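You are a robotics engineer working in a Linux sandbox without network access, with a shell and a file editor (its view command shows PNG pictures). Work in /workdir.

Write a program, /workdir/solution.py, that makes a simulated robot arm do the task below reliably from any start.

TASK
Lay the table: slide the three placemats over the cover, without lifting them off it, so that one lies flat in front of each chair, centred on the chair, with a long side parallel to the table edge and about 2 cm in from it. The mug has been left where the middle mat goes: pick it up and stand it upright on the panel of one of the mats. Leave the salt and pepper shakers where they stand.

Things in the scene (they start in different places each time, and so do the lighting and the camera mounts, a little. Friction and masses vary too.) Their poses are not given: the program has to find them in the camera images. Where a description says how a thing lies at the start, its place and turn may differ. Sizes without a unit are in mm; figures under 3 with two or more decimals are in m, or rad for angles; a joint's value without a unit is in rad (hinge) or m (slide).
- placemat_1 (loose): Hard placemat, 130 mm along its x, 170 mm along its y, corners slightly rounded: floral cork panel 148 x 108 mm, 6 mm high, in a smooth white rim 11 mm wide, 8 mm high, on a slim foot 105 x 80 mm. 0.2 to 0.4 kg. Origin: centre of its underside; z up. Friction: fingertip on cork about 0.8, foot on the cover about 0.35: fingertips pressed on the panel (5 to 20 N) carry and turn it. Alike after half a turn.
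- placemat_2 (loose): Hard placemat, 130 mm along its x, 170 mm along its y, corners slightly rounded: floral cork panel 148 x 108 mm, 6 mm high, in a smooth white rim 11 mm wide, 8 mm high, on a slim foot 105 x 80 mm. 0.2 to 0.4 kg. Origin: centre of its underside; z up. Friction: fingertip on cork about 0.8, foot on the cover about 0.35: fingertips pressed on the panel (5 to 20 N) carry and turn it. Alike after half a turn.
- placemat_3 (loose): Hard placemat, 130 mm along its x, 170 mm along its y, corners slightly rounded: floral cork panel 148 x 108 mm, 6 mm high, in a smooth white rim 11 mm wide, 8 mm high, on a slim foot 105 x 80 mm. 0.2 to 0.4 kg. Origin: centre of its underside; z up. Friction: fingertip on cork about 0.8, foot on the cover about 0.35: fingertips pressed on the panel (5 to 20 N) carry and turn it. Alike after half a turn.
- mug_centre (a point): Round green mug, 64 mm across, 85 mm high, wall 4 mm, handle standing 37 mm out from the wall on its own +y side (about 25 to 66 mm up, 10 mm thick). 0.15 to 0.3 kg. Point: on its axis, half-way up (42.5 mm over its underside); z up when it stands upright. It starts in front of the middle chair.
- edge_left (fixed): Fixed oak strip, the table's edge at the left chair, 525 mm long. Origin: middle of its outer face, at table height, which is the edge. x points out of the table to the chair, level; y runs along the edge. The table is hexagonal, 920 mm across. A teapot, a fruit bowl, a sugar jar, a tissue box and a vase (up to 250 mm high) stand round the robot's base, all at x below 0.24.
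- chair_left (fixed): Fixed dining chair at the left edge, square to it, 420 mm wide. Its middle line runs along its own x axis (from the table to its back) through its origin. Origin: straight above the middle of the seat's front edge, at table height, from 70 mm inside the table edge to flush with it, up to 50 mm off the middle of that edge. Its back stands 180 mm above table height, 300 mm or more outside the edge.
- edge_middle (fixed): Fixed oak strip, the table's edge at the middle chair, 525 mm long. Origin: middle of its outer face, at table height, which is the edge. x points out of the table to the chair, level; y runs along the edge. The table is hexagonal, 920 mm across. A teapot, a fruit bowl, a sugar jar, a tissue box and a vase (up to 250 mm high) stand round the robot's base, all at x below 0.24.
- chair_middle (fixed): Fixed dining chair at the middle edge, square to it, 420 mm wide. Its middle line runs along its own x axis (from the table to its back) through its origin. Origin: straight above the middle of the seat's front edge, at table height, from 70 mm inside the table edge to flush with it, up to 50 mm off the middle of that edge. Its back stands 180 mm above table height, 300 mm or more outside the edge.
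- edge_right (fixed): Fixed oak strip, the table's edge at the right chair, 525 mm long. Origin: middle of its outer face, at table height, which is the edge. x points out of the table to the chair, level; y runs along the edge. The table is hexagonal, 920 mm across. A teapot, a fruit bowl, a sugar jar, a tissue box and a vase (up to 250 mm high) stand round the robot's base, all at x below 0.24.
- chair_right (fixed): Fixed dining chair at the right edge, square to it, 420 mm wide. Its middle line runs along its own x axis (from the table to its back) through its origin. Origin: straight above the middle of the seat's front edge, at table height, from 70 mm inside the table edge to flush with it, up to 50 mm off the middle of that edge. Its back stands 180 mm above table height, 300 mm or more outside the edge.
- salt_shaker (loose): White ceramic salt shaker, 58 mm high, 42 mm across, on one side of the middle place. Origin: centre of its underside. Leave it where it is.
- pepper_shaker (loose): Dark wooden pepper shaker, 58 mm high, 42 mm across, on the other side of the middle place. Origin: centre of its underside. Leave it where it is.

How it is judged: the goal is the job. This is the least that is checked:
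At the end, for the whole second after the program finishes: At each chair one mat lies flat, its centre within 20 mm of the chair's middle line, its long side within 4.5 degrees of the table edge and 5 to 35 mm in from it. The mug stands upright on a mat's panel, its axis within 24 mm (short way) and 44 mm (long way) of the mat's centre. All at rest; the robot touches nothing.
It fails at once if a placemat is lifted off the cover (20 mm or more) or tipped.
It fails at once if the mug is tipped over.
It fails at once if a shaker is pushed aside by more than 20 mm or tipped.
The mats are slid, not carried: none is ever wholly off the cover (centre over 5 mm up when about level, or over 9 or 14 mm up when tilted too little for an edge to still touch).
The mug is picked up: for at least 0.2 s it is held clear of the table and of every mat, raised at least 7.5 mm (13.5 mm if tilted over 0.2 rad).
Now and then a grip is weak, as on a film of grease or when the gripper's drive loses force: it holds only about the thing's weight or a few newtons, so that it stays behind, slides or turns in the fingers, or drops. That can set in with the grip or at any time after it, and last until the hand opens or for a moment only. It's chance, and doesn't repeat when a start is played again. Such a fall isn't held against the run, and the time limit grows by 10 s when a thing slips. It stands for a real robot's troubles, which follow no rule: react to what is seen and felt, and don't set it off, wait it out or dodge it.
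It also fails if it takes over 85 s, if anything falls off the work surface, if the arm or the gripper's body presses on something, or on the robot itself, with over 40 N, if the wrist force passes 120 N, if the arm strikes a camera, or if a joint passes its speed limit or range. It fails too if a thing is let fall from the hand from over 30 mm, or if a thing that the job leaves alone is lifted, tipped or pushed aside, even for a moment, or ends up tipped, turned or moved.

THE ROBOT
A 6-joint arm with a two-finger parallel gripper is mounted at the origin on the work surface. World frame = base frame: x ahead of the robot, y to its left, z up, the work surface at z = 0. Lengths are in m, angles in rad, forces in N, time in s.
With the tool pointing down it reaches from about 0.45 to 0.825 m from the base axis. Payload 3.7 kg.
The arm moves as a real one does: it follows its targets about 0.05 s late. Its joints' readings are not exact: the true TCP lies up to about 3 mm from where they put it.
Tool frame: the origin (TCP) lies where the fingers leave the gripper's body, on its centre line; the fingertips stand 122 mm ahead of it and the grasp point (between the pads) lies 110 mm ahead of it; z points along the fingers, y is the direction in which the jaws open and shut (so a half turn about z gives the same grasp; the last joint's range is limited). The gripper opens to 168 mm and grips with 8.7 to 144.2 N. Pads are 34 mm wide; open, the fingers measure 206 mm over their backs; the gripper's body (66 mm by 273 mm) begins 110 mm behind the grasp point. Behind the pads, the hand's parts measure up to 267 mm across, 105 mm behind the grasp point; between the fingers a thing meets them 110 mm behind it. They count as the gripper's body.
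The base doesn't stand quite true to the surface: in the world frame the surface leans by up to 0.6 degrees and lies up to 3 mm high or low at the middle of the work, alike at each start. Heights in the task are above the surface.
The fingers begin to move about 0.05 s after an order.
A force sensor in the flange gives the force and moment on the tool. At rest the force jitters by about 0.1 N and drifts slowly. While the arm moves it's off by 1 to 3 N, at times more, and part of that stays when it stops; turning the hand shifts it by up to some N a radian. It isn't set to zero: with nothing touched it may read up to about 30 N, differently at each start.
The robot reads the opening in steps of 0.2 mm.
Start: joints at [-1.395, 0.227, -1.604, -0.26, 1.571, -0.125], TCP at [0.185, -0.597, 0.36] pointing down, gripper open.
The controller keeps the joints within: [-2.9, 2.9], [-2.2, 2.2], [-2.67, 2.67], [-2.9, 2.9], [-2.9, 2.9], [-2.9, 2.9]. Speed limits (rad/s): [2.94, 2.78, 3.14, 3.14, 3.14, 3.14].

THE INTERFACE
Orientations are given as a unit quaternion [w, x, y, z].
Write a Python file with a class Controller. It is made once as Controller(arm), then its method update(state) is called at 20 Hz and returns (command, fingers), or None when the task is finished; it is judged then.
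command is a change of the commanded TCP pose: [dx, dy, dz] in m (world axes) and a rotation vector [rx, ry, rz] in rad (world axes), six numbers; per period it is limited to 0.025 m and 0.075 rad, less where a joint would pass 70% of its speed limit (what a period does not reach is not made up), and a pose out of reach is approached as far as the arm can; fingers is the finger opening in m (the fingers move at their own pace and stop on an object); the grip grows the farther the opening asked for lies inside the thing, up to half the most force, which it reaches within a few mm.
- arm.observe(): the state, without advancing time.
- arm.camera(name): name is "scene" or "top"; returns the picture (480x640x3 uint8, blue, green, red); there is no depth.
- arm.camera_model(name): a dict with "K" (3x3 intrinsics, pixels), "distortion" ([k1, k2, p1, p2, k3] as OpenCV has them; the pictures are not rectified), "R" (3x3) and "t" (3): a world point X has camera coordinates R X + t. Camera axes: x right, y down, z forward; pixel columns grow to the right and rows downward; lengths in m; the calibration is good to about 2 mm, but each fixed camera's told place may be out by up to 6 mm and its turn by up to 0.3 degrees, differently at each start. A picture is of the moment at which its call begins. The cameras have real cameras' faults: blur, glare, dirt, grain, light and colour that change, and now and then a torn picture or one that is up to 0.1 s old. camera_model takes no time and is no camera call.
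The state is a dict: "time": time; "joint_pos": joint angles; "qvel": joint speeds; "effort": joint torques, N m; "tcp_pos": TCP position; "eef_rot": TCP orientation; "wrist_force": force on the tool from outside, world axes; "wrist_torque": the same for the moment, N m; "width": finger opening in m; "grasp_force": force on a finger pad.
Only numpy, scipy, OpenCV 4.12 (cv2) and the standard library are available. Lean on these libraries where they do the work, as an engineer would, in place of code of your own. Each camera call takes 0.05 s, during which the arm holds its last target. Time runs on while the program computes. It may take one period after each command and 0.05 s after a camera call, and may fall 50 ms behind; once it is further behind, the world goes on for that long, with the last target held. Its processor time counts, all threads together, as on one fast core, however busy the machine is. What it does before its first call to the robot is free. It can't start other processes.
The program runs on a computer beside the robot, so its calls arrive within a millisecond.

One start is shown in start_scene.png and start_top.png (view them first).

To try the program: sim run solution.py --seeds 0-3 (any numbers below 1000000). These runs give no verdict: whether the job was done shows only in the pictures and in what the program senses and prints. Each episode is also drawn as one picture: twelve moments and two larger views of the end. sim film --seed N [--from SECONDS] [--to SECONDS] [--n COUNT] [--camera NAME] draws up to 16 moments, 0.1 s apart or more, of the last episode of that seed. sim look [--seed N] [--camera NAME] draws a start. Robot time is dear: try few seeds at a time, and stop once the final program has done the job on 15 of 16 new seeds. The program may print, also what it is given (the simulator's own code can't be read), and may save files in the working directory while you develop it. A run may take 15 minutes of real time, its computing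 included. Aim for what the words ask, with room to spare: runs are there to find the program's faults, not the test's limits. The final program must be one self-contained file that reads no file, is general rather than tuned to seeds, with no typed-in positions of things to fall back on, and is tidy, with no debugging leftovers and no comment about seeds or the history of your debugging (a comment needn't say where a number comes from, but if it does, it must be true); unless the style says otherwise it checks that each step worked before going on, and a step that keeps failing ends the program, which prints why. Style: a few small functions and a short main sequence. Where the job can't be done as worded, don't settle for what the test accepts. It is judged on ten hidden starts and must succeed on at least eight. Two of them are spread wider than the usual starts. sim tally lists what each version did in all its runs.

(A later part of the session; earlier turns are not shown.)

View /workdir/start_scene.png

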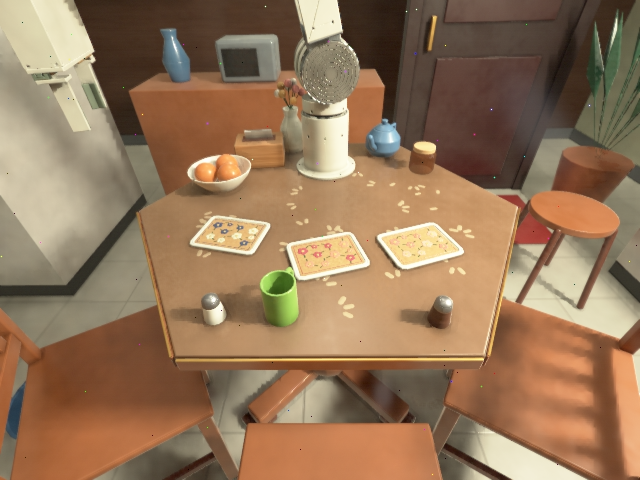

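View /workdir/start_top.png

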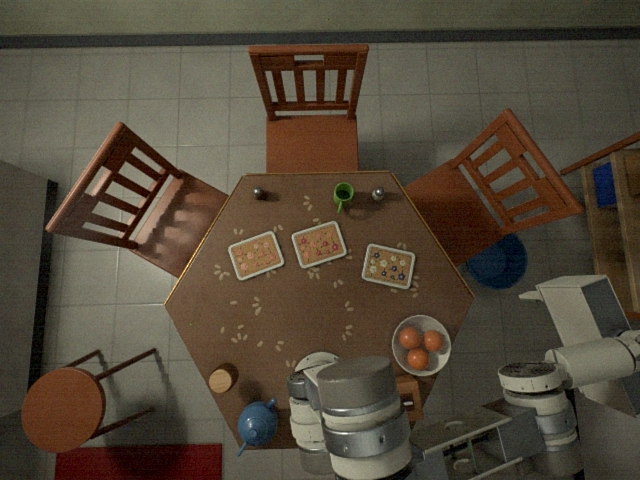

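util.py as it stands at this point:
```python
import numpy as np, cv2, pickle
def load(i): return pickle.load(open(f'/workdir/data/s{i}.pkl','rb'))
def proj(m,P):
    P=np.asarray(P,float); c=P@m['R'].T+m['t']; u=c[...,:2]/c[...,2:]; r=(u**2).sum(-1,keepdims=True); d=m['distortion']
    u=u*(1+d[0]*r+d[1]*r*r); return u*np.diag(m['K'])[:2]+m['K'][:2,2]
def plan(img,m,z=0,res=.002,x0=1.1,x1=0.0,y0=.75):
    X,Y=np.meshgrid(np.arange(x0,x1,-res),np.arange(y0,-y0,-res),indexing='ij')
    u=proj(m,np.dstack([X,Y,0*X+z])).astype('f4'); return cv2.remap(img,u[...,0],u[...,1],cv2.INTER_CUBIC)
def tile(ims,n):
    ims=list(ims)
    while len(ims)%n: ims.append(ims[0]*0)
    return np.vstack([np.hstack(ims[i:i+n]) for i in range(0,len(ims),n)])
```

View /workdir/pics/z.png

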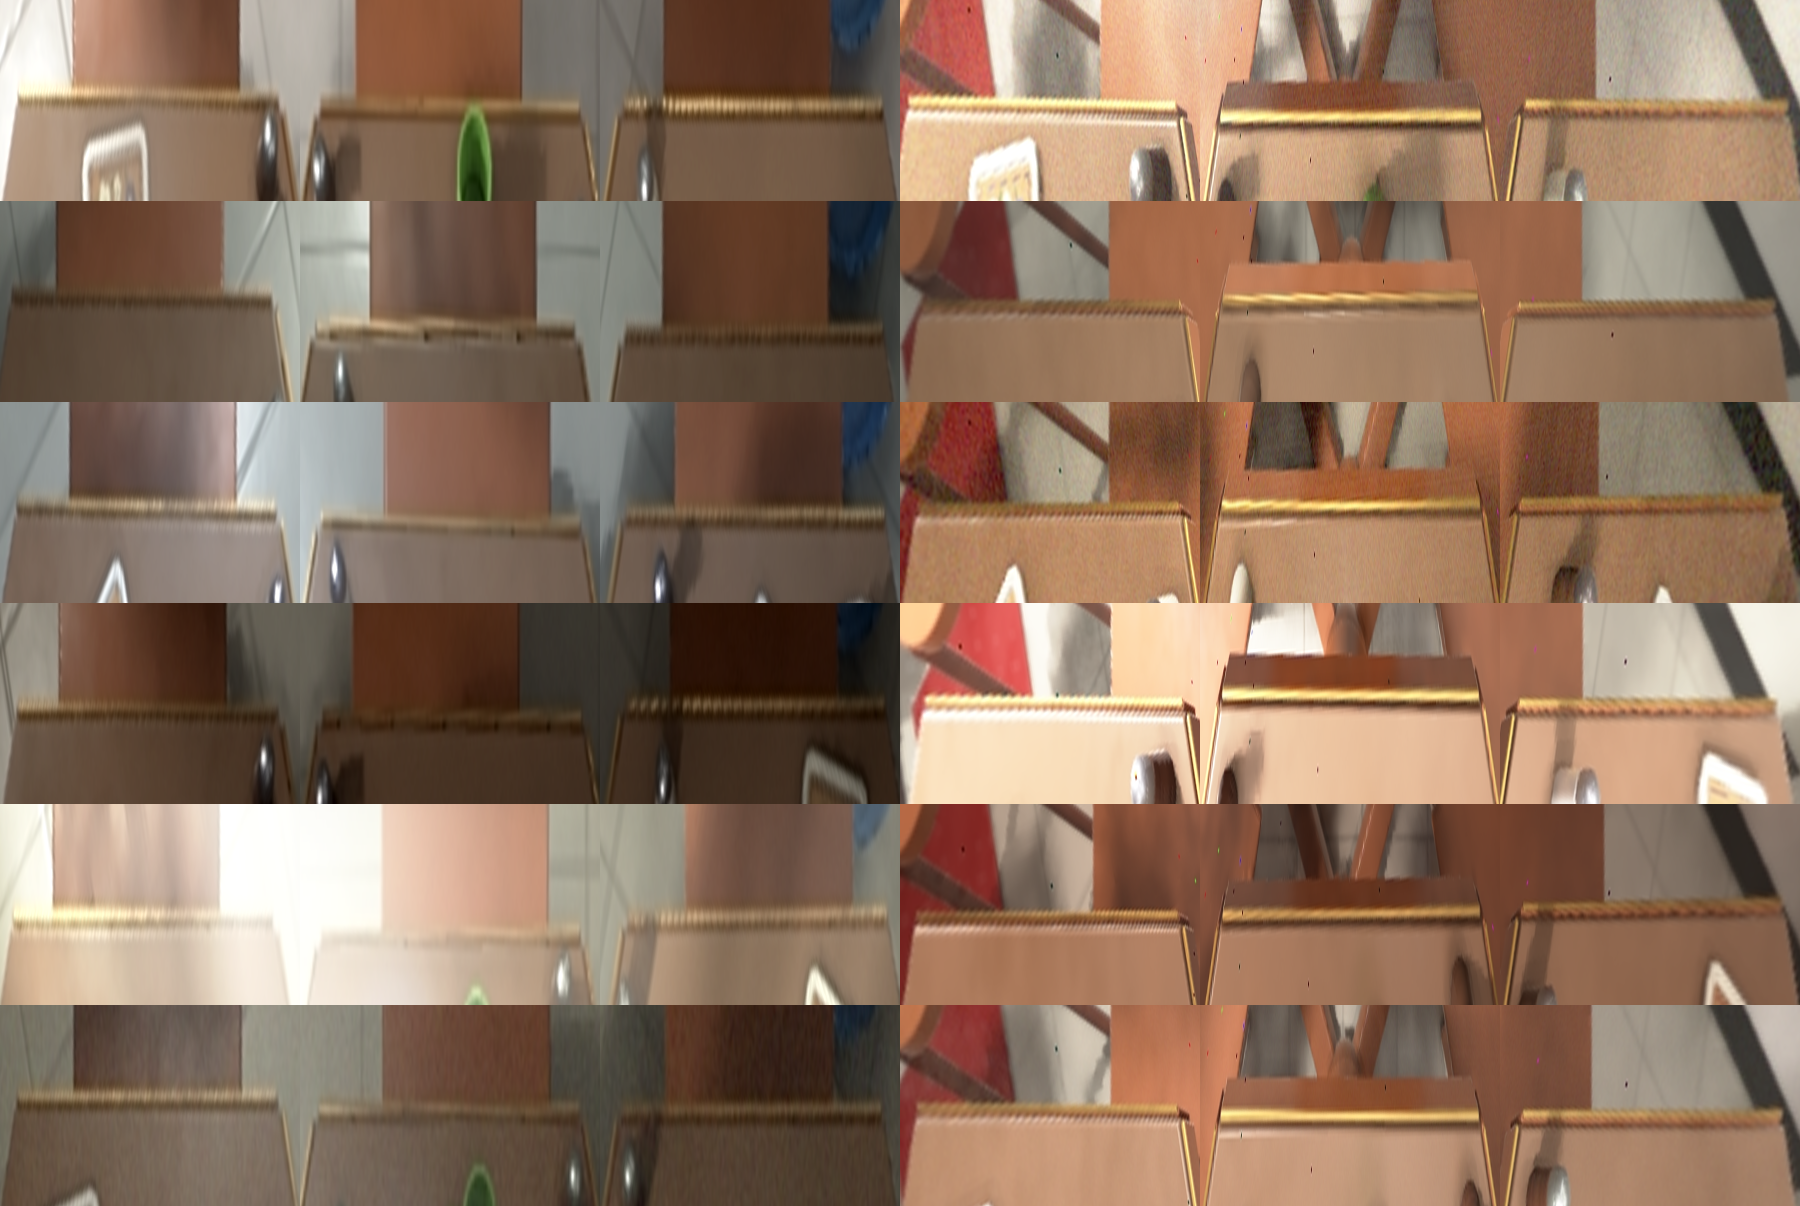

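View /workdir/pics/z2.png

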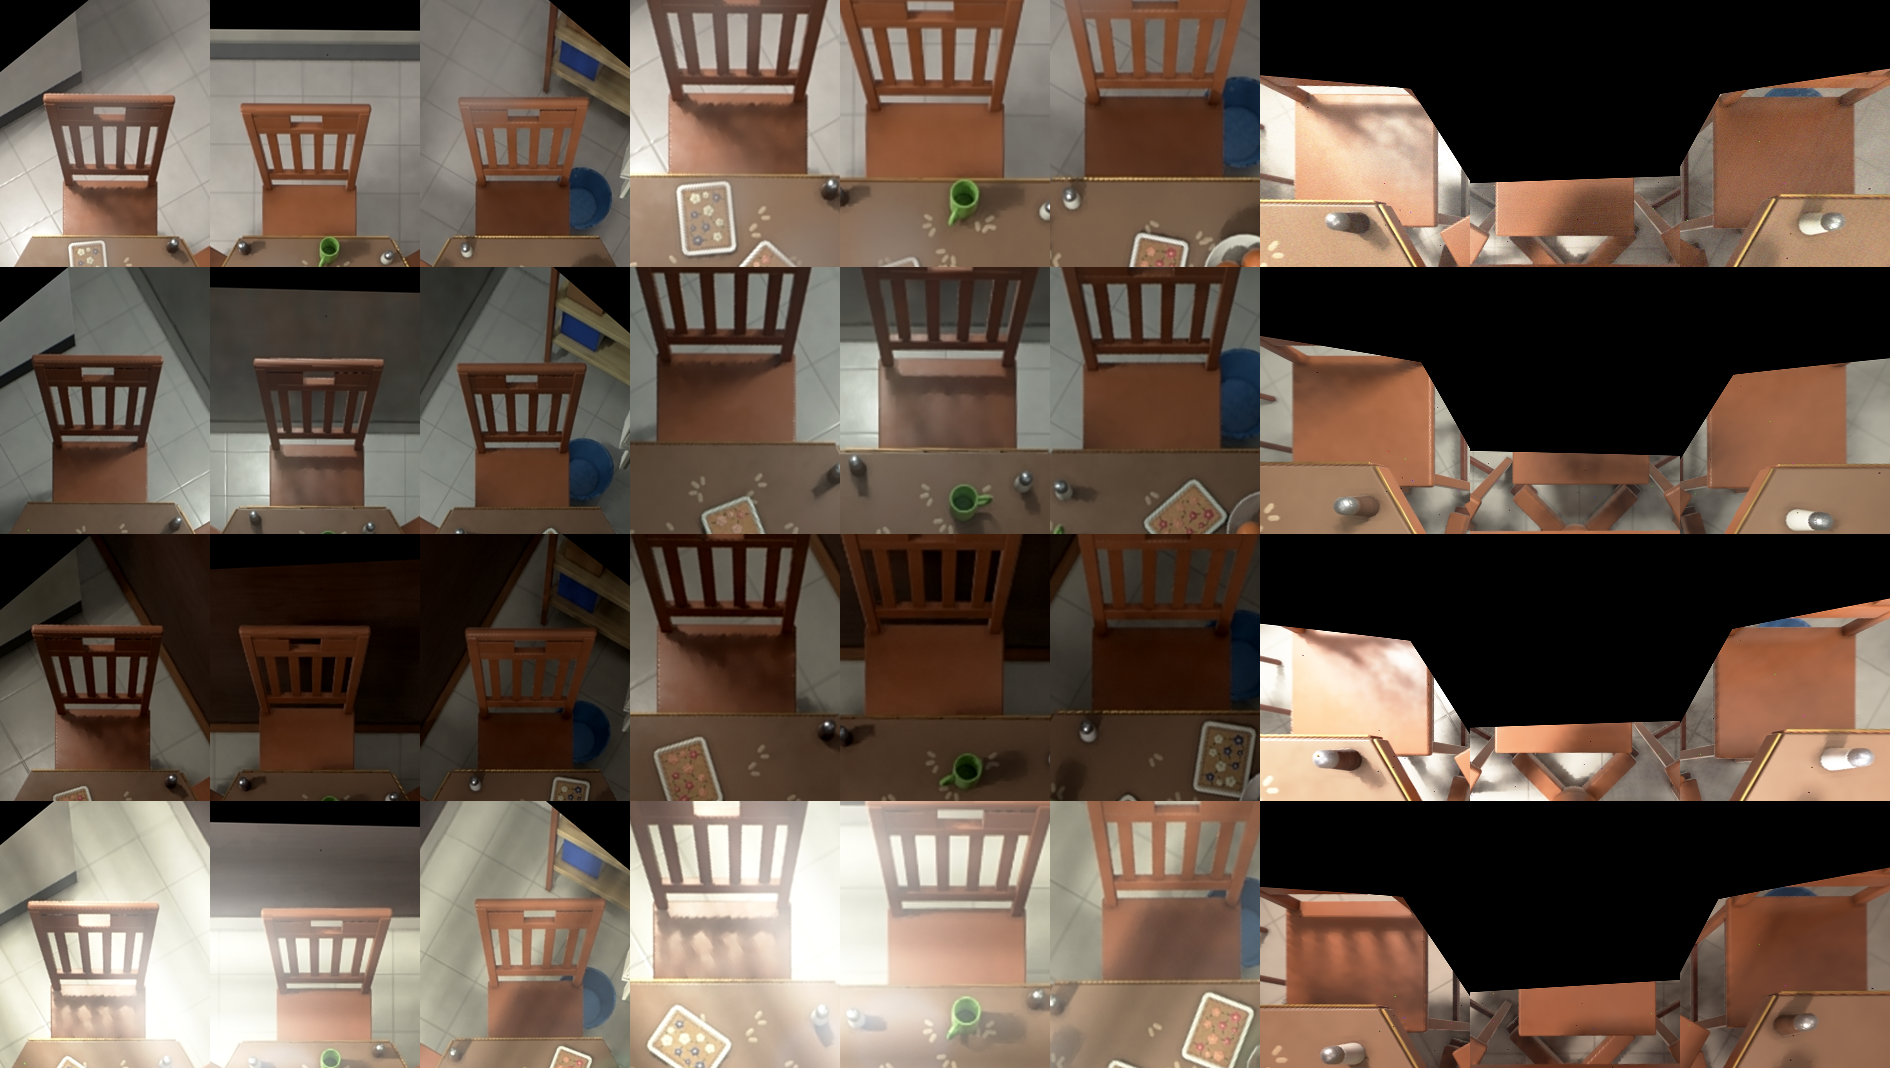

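```bash
cd /workdir; cat > p1.py <<'E'
"""Lay the table: slide a placemat in front of each chair and stand the mug on one of them.

Poses are (x, y, heading). Things are found by matching their outlines in both cameras. A mat
is dragged with both fingertips pressed on its panel. After every action the arm swings aside
and looks again, and the next action is chosen from what it sees.
"""
import cv2
import numpy as np
from scipy.optimize import least_squares
from scipy.spatial.transform import Rotation

cv2.setNumThreads(1)

# Things (m, rad).
MAT_HALF = np.array([0.065, 0.085])
RIM_WIDTH, RIM_Z, PANEL_Z = 0.011, 0.008, 0.006
MUG_RADIUS, MUG_HEIGHT, HANDLE_REACH = 0.032, 0.085, 0.069
SHAKER_RADIUS = 0.021
TABLE_APOTHEM, STRIP_HALF_WIDTH, STRIP_Z = 0.46, 0.003, 0.003
SIDES = np.radians([60, 0, -60])    # outward normals of the left, middle and right edge
SEAT_HALF_WIDTH, SEAT_Z = 0.21, -0.30
CLUTTER_X = 0.24                    # the bowl, jar and so on stand behind this line
INSET = 0.02

# Plan view of the space in front of the robot.
CELL = 0.003
GRID = np.dstack(np.meshgrid(np.arange(0, 0.9, CELL), np.arange(-0.66, 0.66, CELL), indexing="ij"))


class Failure(Exception):
    """The job cannot go on; the message says why."""


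# ---------------------------------------------------------------- geometry

def unit(angle):
    return np.stack([np.cos(angle), np.sin(angle)], -1)


def wrap(angle, period=2 * np.pi):
    return (angle + period / 2) % period - period / 2


def turn(points, angle):
    return points[..., :1] * unit(angle) + points[..., 1:2] * unit(angle + np.pi / 2)


def place(points, pose):
    """World positions of points given in the frame of a pose (or of each of many poses)."""
    pose = np.asarray(pose)[..., None, :]
    return turn(points, pose[..., 2]) + pose[..., :2]


def local(points, pose):
    return turn(points - pose[:2], -pose[2])


def at_height(points, z):
    return np.concatenate([points, np.broadcast_to(z, points.shape[:-1])[..., None]], -1)


def outline(sides, step):
    """Points and outward normals along straight sides (normal angle, distance, half length)."""
    points = [place(np.c_[np.full(len(s), distance), s], (0, 0, angle))
              for angle, distance, half in sides
              for s in [np.linspace(-half, half, int(2 * half / step) + 1)]]
    normals = [np.tile(unit(side[0]), (len(p), 1)) for side, p in zip(sides, points)]
    return np.vstack(points), np.vstack(normals)


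def box(half, corner=0.0):
    return outline([(k * np.pi / 2, half[k % 2], half[1 - k % 2] - corner) for k in range(4)], 0.006)


RIM = box(MAT_HALF - RIM_WIDTH / 2, corner=0.01)
STRIPS = outline([(a, TABLE_APOTHEM - STRIP_HALF_WIDTH, 0.25) for a in SIDES], 0.006)


# ---------------------------------------------------------------- seeing

class Camera:
    """A fixed camera and the features of its latest picture."""

    def __init__(self, arm, name):
        model = arm.camera_model(name)
        self.arm, self.name = arm, name
        self.K, self.distortion = np.array(model["K"]), np.array(model["distortion"])
        self.R, self.t = np.array(model["R"]), np.array(model["t"])

    def shoot(self, count=3):
        """The median of several pictures removes grain and torn or stale frames."""
        pictures = np.sort([self.arm.camera(self.name) for _ in range(count)], axis=0)
        blue, green, red = np.log(pictures[count // 2].astype(np.float32) + 20).transpose(2, 0, 1)
        self.feature = {"white": blue, "yellow": green - blue, "red": red - green,
                        "grey": blue - red, "green": green - np.maximum(red, blue)}

    def project(self, points):
        ray = points @ self.R.T + self.t
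        xy = ray[..., :2] / ray[..., 2:]
        r2 = (xy ** 2).sum(-1, keepdims=True)
        xy = xy * (1 + self.distortion[0] * r2 + self.distortion[1] * r2 ** 2)
        return xy * np.diag(self.K)[:2] + self.K[:2, 2]

    def sample(self, feature, points, z):
        """Values of a feature at an array (rows x columns x 2) of world points at height z."""
        pixels = self.project(at_height(points, z)).astype(np.float32)
        return cv2.remap(np.ascontiguousarray(self.feature[feature]), pixels, None,
                         cv2.INTER_LINEAR, borderMode=cv2.BORDER_REPLICATE)


def match_outline(cameras, feature, shape, z, headings):
    """For every plan cell: how well a bright outline placed there fits, and at what heading."""
    ridges = 0
    for camera in cameras:
        plan = cv2.GaussianBlur(camera.sample(feature, GRID, z), None, 0.7)
        ridge = cv2.morphologyEx(plan, cv2.MORPH_TOPHAT, np.ones((7, 7), np.uint8))
        ridges = ridges + np.sqrt(np.minimum(ridge, 0.3))
    ridges = cv2.GaussianBlur(ridges, None, 1) - cv2.GaussianBlur(ridges, None, 6)
    scores = []
    for heading in headings:
        cells = np.rint(turn(shape[0], heading) / CELL).astype(int)
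        low = np.minimum(cells.min(0), 0)
        kernel = np.zeros(cells.max(0) - low + 1, np.float32)
        kernel[tuple((cells - low).T)] = 1 / len(cells)
        scores.append(cv2.filter2D(ridges, -1, kernel, anchor=(-int(low[1]), -int(low[0])),
                                   borderType=cv2.BORDER_CONSTANT))
    return np.max(scores, 0), headings[np.argmax(scores, 0)]


def fit_outline(cameras, feature, shape, z, pose, flank):
    """Refine the pose of a bright outline; also returns the share of it that is seen there."""
    points, normals = shape
    for reach in (0.012, 0.006, 0.004):
        offsets = np.arange(-reach, reach + 1e-6, 0.0005)
        across = turn(normals, pose[2])
        lines = place(points, pose)[:, None] + offsets[:, None] * across[:, None]
        seen, strength = [], []
        for camera in cameras:
            inner, middle, outer = (
                cv2.GaussianBlur(camera.sample(feature, lines + s * across[:, None], z), (13, 3), 2.5)
                for s in (-flank, 0, flank))
            peak = np.argmax(2 * middle - inner - outer, 1)
            rows = np.arange(len(points))
            contrast = (middle - np.maximum(inner, outer))[rows, peak]
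            seen.append(lines[rows, peak])
            strength.append(np.clip(contrast / 0.08, 0, 1) * (peak > 0) * (peak < len(offsets) - 1))

        def misses(p):
            return ((place(points, p) - seen) * across).sum(-1)

        pose = least_squares(lambda p: (misses(p) * strength).ravel() * 1000, pose,
                             loss="cauchy", f_scale=1.5, x_scale=[1, 1, 10]).x
    return pose, (np.array(strength) * (abs(misses(pose)) < 0.003)).max(0).mean()


def fit_table(cameras, guess):
    return fit_outline(cameras, "yellow", STRIPS, STRIP_Z, guess, 0.007)


def fit_mat(cameras, guess):
    return fit_outline(cameras, "white", RIM, RIM_Z, guess, 0.010)


def find_table(cameras):
    score, heading = match_outline(cameras, "yellow", STRIPS, STRIP_Z, np.radians(np.arange(-8, 9.0)))
    best = np.unravel_index(score.argmax(), score.shape)
    table, support = fit_table(cameras, np.r_[GRID[best], heading[best]])
    if support < 0.3:
        raise Failure("cannot see the table's edges")
    return table


def edge_gap(points, table):
    """How far points lie inside the three laid edges."""
    return TABLE_APOTHEM - (local(points, table) @ unit(SIDES).T).max(-1)


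def find_mats(cameras, table):
    score, heading = match_outline(cameras, "white", RIM, RIM_Z, np.radians(np.arange(-90, 90, 5.0)))
    score[(edge_gap(GRID, table) < 0.03) | (GRID[..., 0] < CLUTTER_X)] = -1
    mats = []
    for _ in range(3):
        best = np.unravel_index(score.argmax(), score.shape)
        mat, support = fit_mat(cameras, np.r_[GRID[best], heading[best]])
        if support < 0.5:
            raise Failure("cannot see all three mats")
        score[np.linalg.norm(GRID - mat[:2], axis=-1) < 0.12] = -1
        mats.append(mat)
    return sorted(mats, key=lambda mat: -np.arctan2(*local(mat[:2], table)[::-1]))


def align(top, scene, table, mats):
    """Correct both cameras' poses so that they agree on the table's edges and the mats."""
    marks = [np.vstack([at_height(place(STRIPS[0][::4], fit_table([camera], table)[0]), STRIP_Z)]
                       + [at_height(place(RIM[0][::4], fit_mat([camera], mat)[0]), RIM_Z) for mat in mats])
             for camera in (top, scene)]
    shift = (marks[1] - marks[0]).mean(0) / 2
    top.t = top.t - top.R @ shift
    rotation, t = cv2.solvePnPRefineLM(marks[0] + shift, scene.project(marks[1]), scene.K, scene.distortion,
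                                       cv2.Rodrigues(scene.R)[0], scene.t.reshape(3, 1).copy())
    scene.R, scene.t = cv2.Rodrigues(rotation)[0], t.ravel()


def find_place(top, table, side):
    """The pose a mat must take at one edge, from the two sides of that chair's seat."""
    edge = np.r_[table[:2], table[2] + side]
    along = np.arange(-0.33, 0.33, 0.001)
    patch = np.dstack(np.meshgrid(np.arange(0.60, 0.74, 0.004), along, indexing="ij"))
    seat = top.sample("red", place(patch, edge), SEAT_Z)
    rise = np.median(np.gradient(cv2.GaussianBlur(seat, None, 2.5), axis=1), 0)
    centres = np.arange(-0.09, 0.09, 0.0005)[:, None]
    halves = SEAT_HALF_WIDTH + np.arange(-0.008, 0.008, 0.0005)
    score = (np.sqrt(np.interp(centres - halves, along, rise).clip(0))
             + np.sqrt(np.interp(centres + halves, along, -rise).clip(0))).max(1)
    if score.max() < 0.06:
        raise Failure("cannot see a chair")
    DBG.append((centres[score.argmax(), 0], score.max()))
    centre = np.array([[TABLE_APOTHEM - INSET - MAT_HALF[0], centres[score.argmax(), 0]]])
    return np.r_[place(centre, edge)[0], edge[2]]


def greenness(cameras, points, z):
    return np.mean([(camera.sample("green", points, z) / 0.12).clip(0, 1) for camera in cameras], 0)


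def fit_mug(cameras, guess, base_z, reach, heights=(0.002, MUG_HEIGHT - 0.002)):
    """The axis near a guess that puts most of the mug's wall on green, and that share."""
    wall = np.tile(MUG_RADIUS * unit(np.linspace(0, 2 * np.pi, 24, endpoint=False)), (len(heights), 1))
    for span in (reach, reach / 6):
        steps = np.linspace(-span, span, 17)
        axes = guess + np.dstack(np.meshgrid(steps, steps)).reshape(-1, 2)
        score = greenness(cameras, axes[:, None] + wall, base_z + np.repeat(heights, 24)).mean(1)
        guess = axes[score >= score.max() - 0.01].mean(0)
    return guess, score.max()


def find_mug(cameras, table, mats):
    """The mug's pose (heading towards the handle) and the height it stands at."""
    green = cv2.blur(greenness(cameras, GRID, MUG_HEIGHT / 2), (19, 19)) * (edge_gap(GRID, table) > 0)
    axis = GRID[np.unravel_index(green.argmax(), green.shape)]
    base_z = PANEL_Z * any((abs(local(axis, mat)) < MAT_HALF).all() for mat in mats)
    axis, share = fit_mug(cameras, axis, base_z, 0.024)
    DBG.append(share)
    if share < 0.6:
        raise Failure("cannot see the mug standing upright")
    headings = np.radians(np.arange(0, 360, 4.0))
    radii, heights = np.array([[0.05, 0.058, 0.064, 0.058, 0.05], [0.029, 0.034, 0.045, 0.057, 0.062]])
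    handle = greenness(cameras, axis + unit(headings)[:, None] * radii[:, None], base_z + heights).mean(1)
    return np.r_[axis, headings[np.argmax(handle + np.roll(handle, 1) + np.roll(handle, -1))]], base_z


def find_shakers(cameras, table, mats, mug):
    """On each side of the middle place, the best spot with a grey cap over a body unlike the cover."""
    def standing_out(camera, feature, z):
        plan = camera.sample(feature, GRID, z)
        cover = cv2.medianBlur(cv2.normalize(plan, None, 0, 255, cv2.NORM_MINMAX, cv2.CV_8U), 41)
        return plan - (cover / 255 * np.ptp(plan) + plan.min())

    score = 0
    for camera in cameras:
        cap = cv2.blur(standing_out(camera, "grey", 0.052).clip(0, 0.3), (8, 8))
        body = cv2.blur(abs(standing_out(camera, "white", 0.015)).clip(0, 0.4), (11, 11))
        score = score + np.sqrt(cap.clip(0) * body.clip(0))
    ahead, aside = local(GRID, table).transpose(2, 0, 1)
    free = (edge_gap(GRID, table) > SHAKER_RADIUS) & (ahead > TABLE_APOTHEM / 2)
    free &= np.linalg.norm(GRID - mug[:2], axis=-1) > HANDLE_REACH
    for mat in mats:
        free &= (abs(local(GRID, mat)) > MAT_HALF + SHAKER_RADIUS).any(-1)
    DBG.append(score*free)
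    return [GRID[np.unravel_index((score * free * (sign * aside > MAT_HALF[1])).argmax(), score.shape)]
            for sign in (1, -1)]
DBG=[]
E
cat > t1.py <<'E'
import time,sys,glob, importlib
from util import load,tile
S=importlib.import_module(sys.argv[1]); globals().update(vars(S))
np.set_printoptions(precision=4,suppress=True,linewidth=200)
class A:
    def __init__(s,d): s.d=d; s.i=0
    def camera_model(s,n): return s.d[n+'_m']
    def camera(s,n): s.i+=1; return s.d[n][s.i%4]
ims=[]
for k in range(len(glob.glob('data/s*.pkl'))):
  try:
    d=load(k); a=A(d); t0=time.process_time(); DBG=getattr(S,'DBG',[]); DBG.clear()
    C=top,scene=[Camera(a,n) for n in ('top','scene')]
    for c in C:c.shoot()
    T=find_table(C); M=find_mats(C,T)
    print(k,'table',[(p,round(s,2)) for p,s in (fit_table([c],T) for c in C)])
    print('  pre ',[(fit_mat([top],m)[0]-fit_mat([scene],m)[0]) for m in M])
    t0=time.process_time();align(top,scene,T,M)
    T=fit_table(C,T)[0]; M=find_mats(C,T)
    G=[find_place(top,T,s) for s in SIDES]; mug,bz=find_mug(C,T,M); sh=find_shakers(C,T,M,mug)
    dt=time.process_time()-t0
    print('  post',[(fit_mat([top],m)[0]-fit_mat([scene],m)[0]) for m in M],np.array([fit_mat([c],m)[1] for m in M for c in C]).round(2))
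    print('  T',T,'chairs',np.ravel(DBG[:3]),'mug',DBG[3:4],fit_mug([top],mug[:2],0,.02)[0]-fit_mug([scene],mug[:2],0,.02)[0],'t %.2f'%dt)
    row=[]
    for c in C:
      im=cv2.resize(np.median(d[c.name],0).astype('u1'),None,fx=2,fy=2)
      def dots(P,z,col):
        for u in c.project(at_height(np.array(P),z)): cv2.circle(im,tuple(int(v) for v in np.rint(u*2+.5)),1,col,-1)
      dots(place(STRIPS[0][::2],T),STRIP_Z,(255,0,0))
      for m in M: dots(place(RIM[0][::2],m),RIM_Z,(0,0,255))
      for g in G:
        dots(place(box(MAT_HALF)[0][::2],g),0,(255,255,0))
        dots(place(np.array([[x,y] for x in np.arange(.1,.4,.02) for y in (-.21,.21)]),g),SEAT_Z,(0,255,0))
      ring=unit(np.linspace(0,6.28,20))
      dots(mug[:2]+ring*.032,0,(255,0,255));dots(mug[:2]+ring*.032,.085,(255,0,255)); dots(place(np.array([[.05,0],[.06,0],[.069,0]]),mug),.045,(0,0,255))
      for s in sh: dots(s+ring*.021,0,(0,255,255))
      row.append(im[240:680,300:980] if c is top else cv2.resize(im[340:880,200:1080],(717,440)))
    ims.append(np.hstack(row))
  except Failure as e: print(k,'FAIL',e)
for j in range(0,len(ims),8): cv2.imwrite(f'pics/o{j//8}.png',cv2.resize(tile(ims[j:j+8],2),None,fx=.75,fy=.75,interpolation=cv2.INTER_AREA))
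E
python3 t1.py p1 | sed 's/array//g; s/np.float..//g'
```

```text
0 table [(([ 0.2652,  0.0038, -0.0032]), (0.52)), (([ 0.2685,  0.0002, -0.0047]), (0.95))]
  pre  [([ 0.0108,  0.0008, -0.0086]), ([ 0.0098,  0.002 , -0.0035]), ([ 0.0067,  0.0031, -0.0032])]
  post [([ 0.0071, -0.0007, -0.0131]), ([ 0.0066, -0.0009, -0.0036]), ([ 0.004 , -0.0019,  0.0002])] [1. 1. 1. 1. 1. 1.]
  T [ 0.2645  0.0024 -0.0035] chairs [-0.009   0.2901  0.0295  0.3265  0.007   0.3761] mug [(0.6528823)] [ 0.0126 -0.0053] t 2.02
1 table [(([ 0.2562,  0.0107, -0.0014]), (0.36)), (([0.2468, 0.014 , 0.0007]), (0.31))]
  pre  [([ 0.0128,  0.0072, -0.0034]), ([ 0.0288,  0.0238, -0.1515]), ([ 0.0083, -0.0039, -0.0104])]
  post [([0.0023, 0.0041, 0.0165]), ([0.0068, 0.0128, 0.0985]), ([ 0.    , -0.006 ,  0.0193])] [0.37 0.79 1.   0.27 0.38 1.  ]
  T [0.2518 0.0136 0.0085] chairs [ 0.005   0.3147 -0.026   0.2784  0.0055  0.3788] mug [(0.6865248)] [-0.0112  0.0088] t 1.99
2 table [(([ 0.268 ,  0.0029, -0.0006]), (0.7)), (([ 0.2685,  0.0046, -0.0018]), (0.7))]
  pre  [([ 0.0011,  0.0012, -0.0087]), ([-0.0006, -0.0049, -0.0083]), ([-0.0041, -0.0056, -0.0093])]
  post [([ 0.0024,  0.0023, -0.0093]), ([ 0.0005, -0.0023, -0.0119]), ([-0.0025, -0.004 , -0.0091])] [1.   0.99 1.   0.72 1.   1.  ]
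  T [ 0.2692  0.0039 -0.0015] chairs [ 0.0145  0.3004  0.0085  0.344  -0.0305  0.3808] mug [(0.6362024)] [ 0.002  -0.0083] t 1.88
3 table [(([ 0.2623, -0.0025, -0.0005]), (0.49)), (([ 0.271 ,  0.0009, -0.0002]), (0.75))]
  pre  [([-0.0063, -0.0008, -0.0028]), ([-0.0058, -0.0029,  0.0005]), ([-0.0077, -0.0055, -0.0031])]
  post [([ 0.0009,  0.0022, -0.0019]), ([0.002 , 0.0003, 0.0022]), ([ 0.0002, -0.0021, -0.0016])] [1.   1.   1.   0.96 1.   1.  ]
  T [ 0.2668 -0.0006 -0.0011] chairs [ 0.0245  0.2806 -0.0425  0.3244 -0.0115  0.372 ] mug [(0.6093176)] [ 0.0223 -0.0071] t 1.96
4 table [(([0.2653, 0.001 , 0.0339]), (0.32)), (([0.2697, 0.0005, 0.0022]), (1.0))]
  pre  [([ 0.0063, -0.0011, -0.0137]), ([-0.0032, -0.0016, -0.0114]), ([-0.0044,  0.0021, -0.0089])]
  post [([ 0.0099,  0.    , -0.0291]), ([ 0.0024, -0.009 , -0.0313]), ([-0.0093, -0.0024, -0.0301])] [1. 1. 1. 1. 1. 1.]
  T [ 0.2664 -0.0012  0.0254] chairs [-0.037   0.3026 -0.0115  0.357  -0.019   0.3816] mug [(0.60878533)] [ 0.0156 -0.0152] t 2.21
5 table [(([ 0.2655, -0.0005, -0.0051]), (0.23)), (([ 0.2737, -0.0015,  0.0035]), (0.95))]
  pre  [([-0.0011,  0.0029, -0.0043]), ([-0.0058,  0.0016, -0.0101]), ([-0.0087,  0.0026, -0.0137])]
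  post [([0.0001, 0.0017, 0.0035]), ([0.0003, 0.0014, 0.0007]), ([0.0012, 0.0012, 0.0008])] [1.   1.   1.   0.98 1.   1.  ]
  T [ 0.2693  0.0007 -0.0072] chairs [-0.0035  0.2637 -0.04    0.2888 -0.02    0.3585] mug [(0.67729014)] [0.0192 0.011 ] t 2.29
6 table [(([ 0.2694, -0.0084,  0.0037]), (0.54)), (([0.2748, 0.0008, 0.0038]), (0.66))]
  pre  [([-0.0072, -0.0012, -0.0037]), ([-0.0087, -0.0024, -0.0042]), ([-0.0094, -0.0038, -0.0041])]
6 FAIL cannot see the mug standing upright
7 table [(([ 0.2695, -0.0075,  0.0049]), (0.48)), (([ 0.2705,  0.0031, -0.0021]), (1.0))]
  pre  [([-0.0002, -0.0057,  0.0074]), ([-0.0039, -0.0048,  0.0039]), ([-0.0028, -0.0052, -0.0022])]
7 FAIL cannot see the mug standing upright
8 table [(([ 0.2735, -0.0068, -0.0026]), (0.44)), (([ 0.2748,  0.0004, -0.0041]), (0.7))]
  pre  [([102.8718, -24.93  ,   0.0035]), ([ 0.0051, -0.0092, -0.0282]), ([ 0.0025, -0.0013, -0.0144])]
8 FAIL cannot see all three mats
9 table [(([ 0.2676,  0.0042, -0.0028]), (0.47)), (([ 0.2681,  0.0033, -0.0004]), (0.86))]
  pre  [([ 0.0064,  0.0017, -0.0085]), ([ 0.0033, -0.0006, -0.0095]), ([-0.0001, -0.0033, -0.0082])]
9 FAIL cannot see the mug standing upright
10 table [(([ 0.2708, -0.0041, -0.0033]), (0.4)), (([ 0.2737,  0.0053, -0.0017]), (1.0))]
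  pre  [([-0.0041, -0.0035, -0.0077]), ([-0.0073, -0.005 , -0.0054]), ([-0.0089, -0.0055, -0.0026])]
  post [([-0.0002,  0.0027,  0.0047]), ([-0.0024,  0.003 ,  0.001 ]), ([-0.0018,  0.0024,  0.0004])] [1.   0.99 1.   1.   1.   0.99]
  T [ 0.2731  0.0017 -0.0068] chairs [-0.017   0.291   0.0065  0.3354  0.011   0.3798] mug [(0.61636406)] [0.016 0.002] t 2.01
11 table [(([0.2559, 0.0004, 0.0041]), (0.19)), (([ 0.2697, -0.0029,  0.0039]), (0.95))]
  pre  [([-0.0088,  0.0042, -0.0015]), ([-0.0101,  0.0013, -0.0065]), ([-0.0105,  0.0003, -0.0071])]
11 FAIL cannot see the mug standing upright
12 table [(([ 0.2613,  0.006 , -0.0052]), (0.49)), (([ 0.2704,  0.0021, -0.0011]), (0.66))]
  pre  [([ 0.342 , -0.0055,  0.0059]), ([-0.012 ,  0.0001, -0.0038]), ([-1.3778,  2.3743,  0.0183])]
12 FAIL cannot see all three mats
13 table [(([0.2676, 0.0042, 0.0008]), (0.41)), (([0.2696, 0.002 , 0.0001]), (0.99))]
  pre  [([0.0005, 0.0049, 0.0002]), ([ 0.0014,  0.0015, -0.0024]), ([ 0.0002, -0.0009, -0.0031])]
  post [([ 0.0015,  0.0025, -0.0031]), ([ 0.0023, -0.0009, -0.0053]), ([ 0.0004, -0.0031, -0.0045])] [1.   1.   1.   0.93 1.   1.  ]
  T [0.2689 0.0031 0.0001] chairs [-0.012   0.234  -0.0425  0.2799 -0.0095  0.3374] mug [(0.63242453)] [ 0.021  -0.0076] t 1.78
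```

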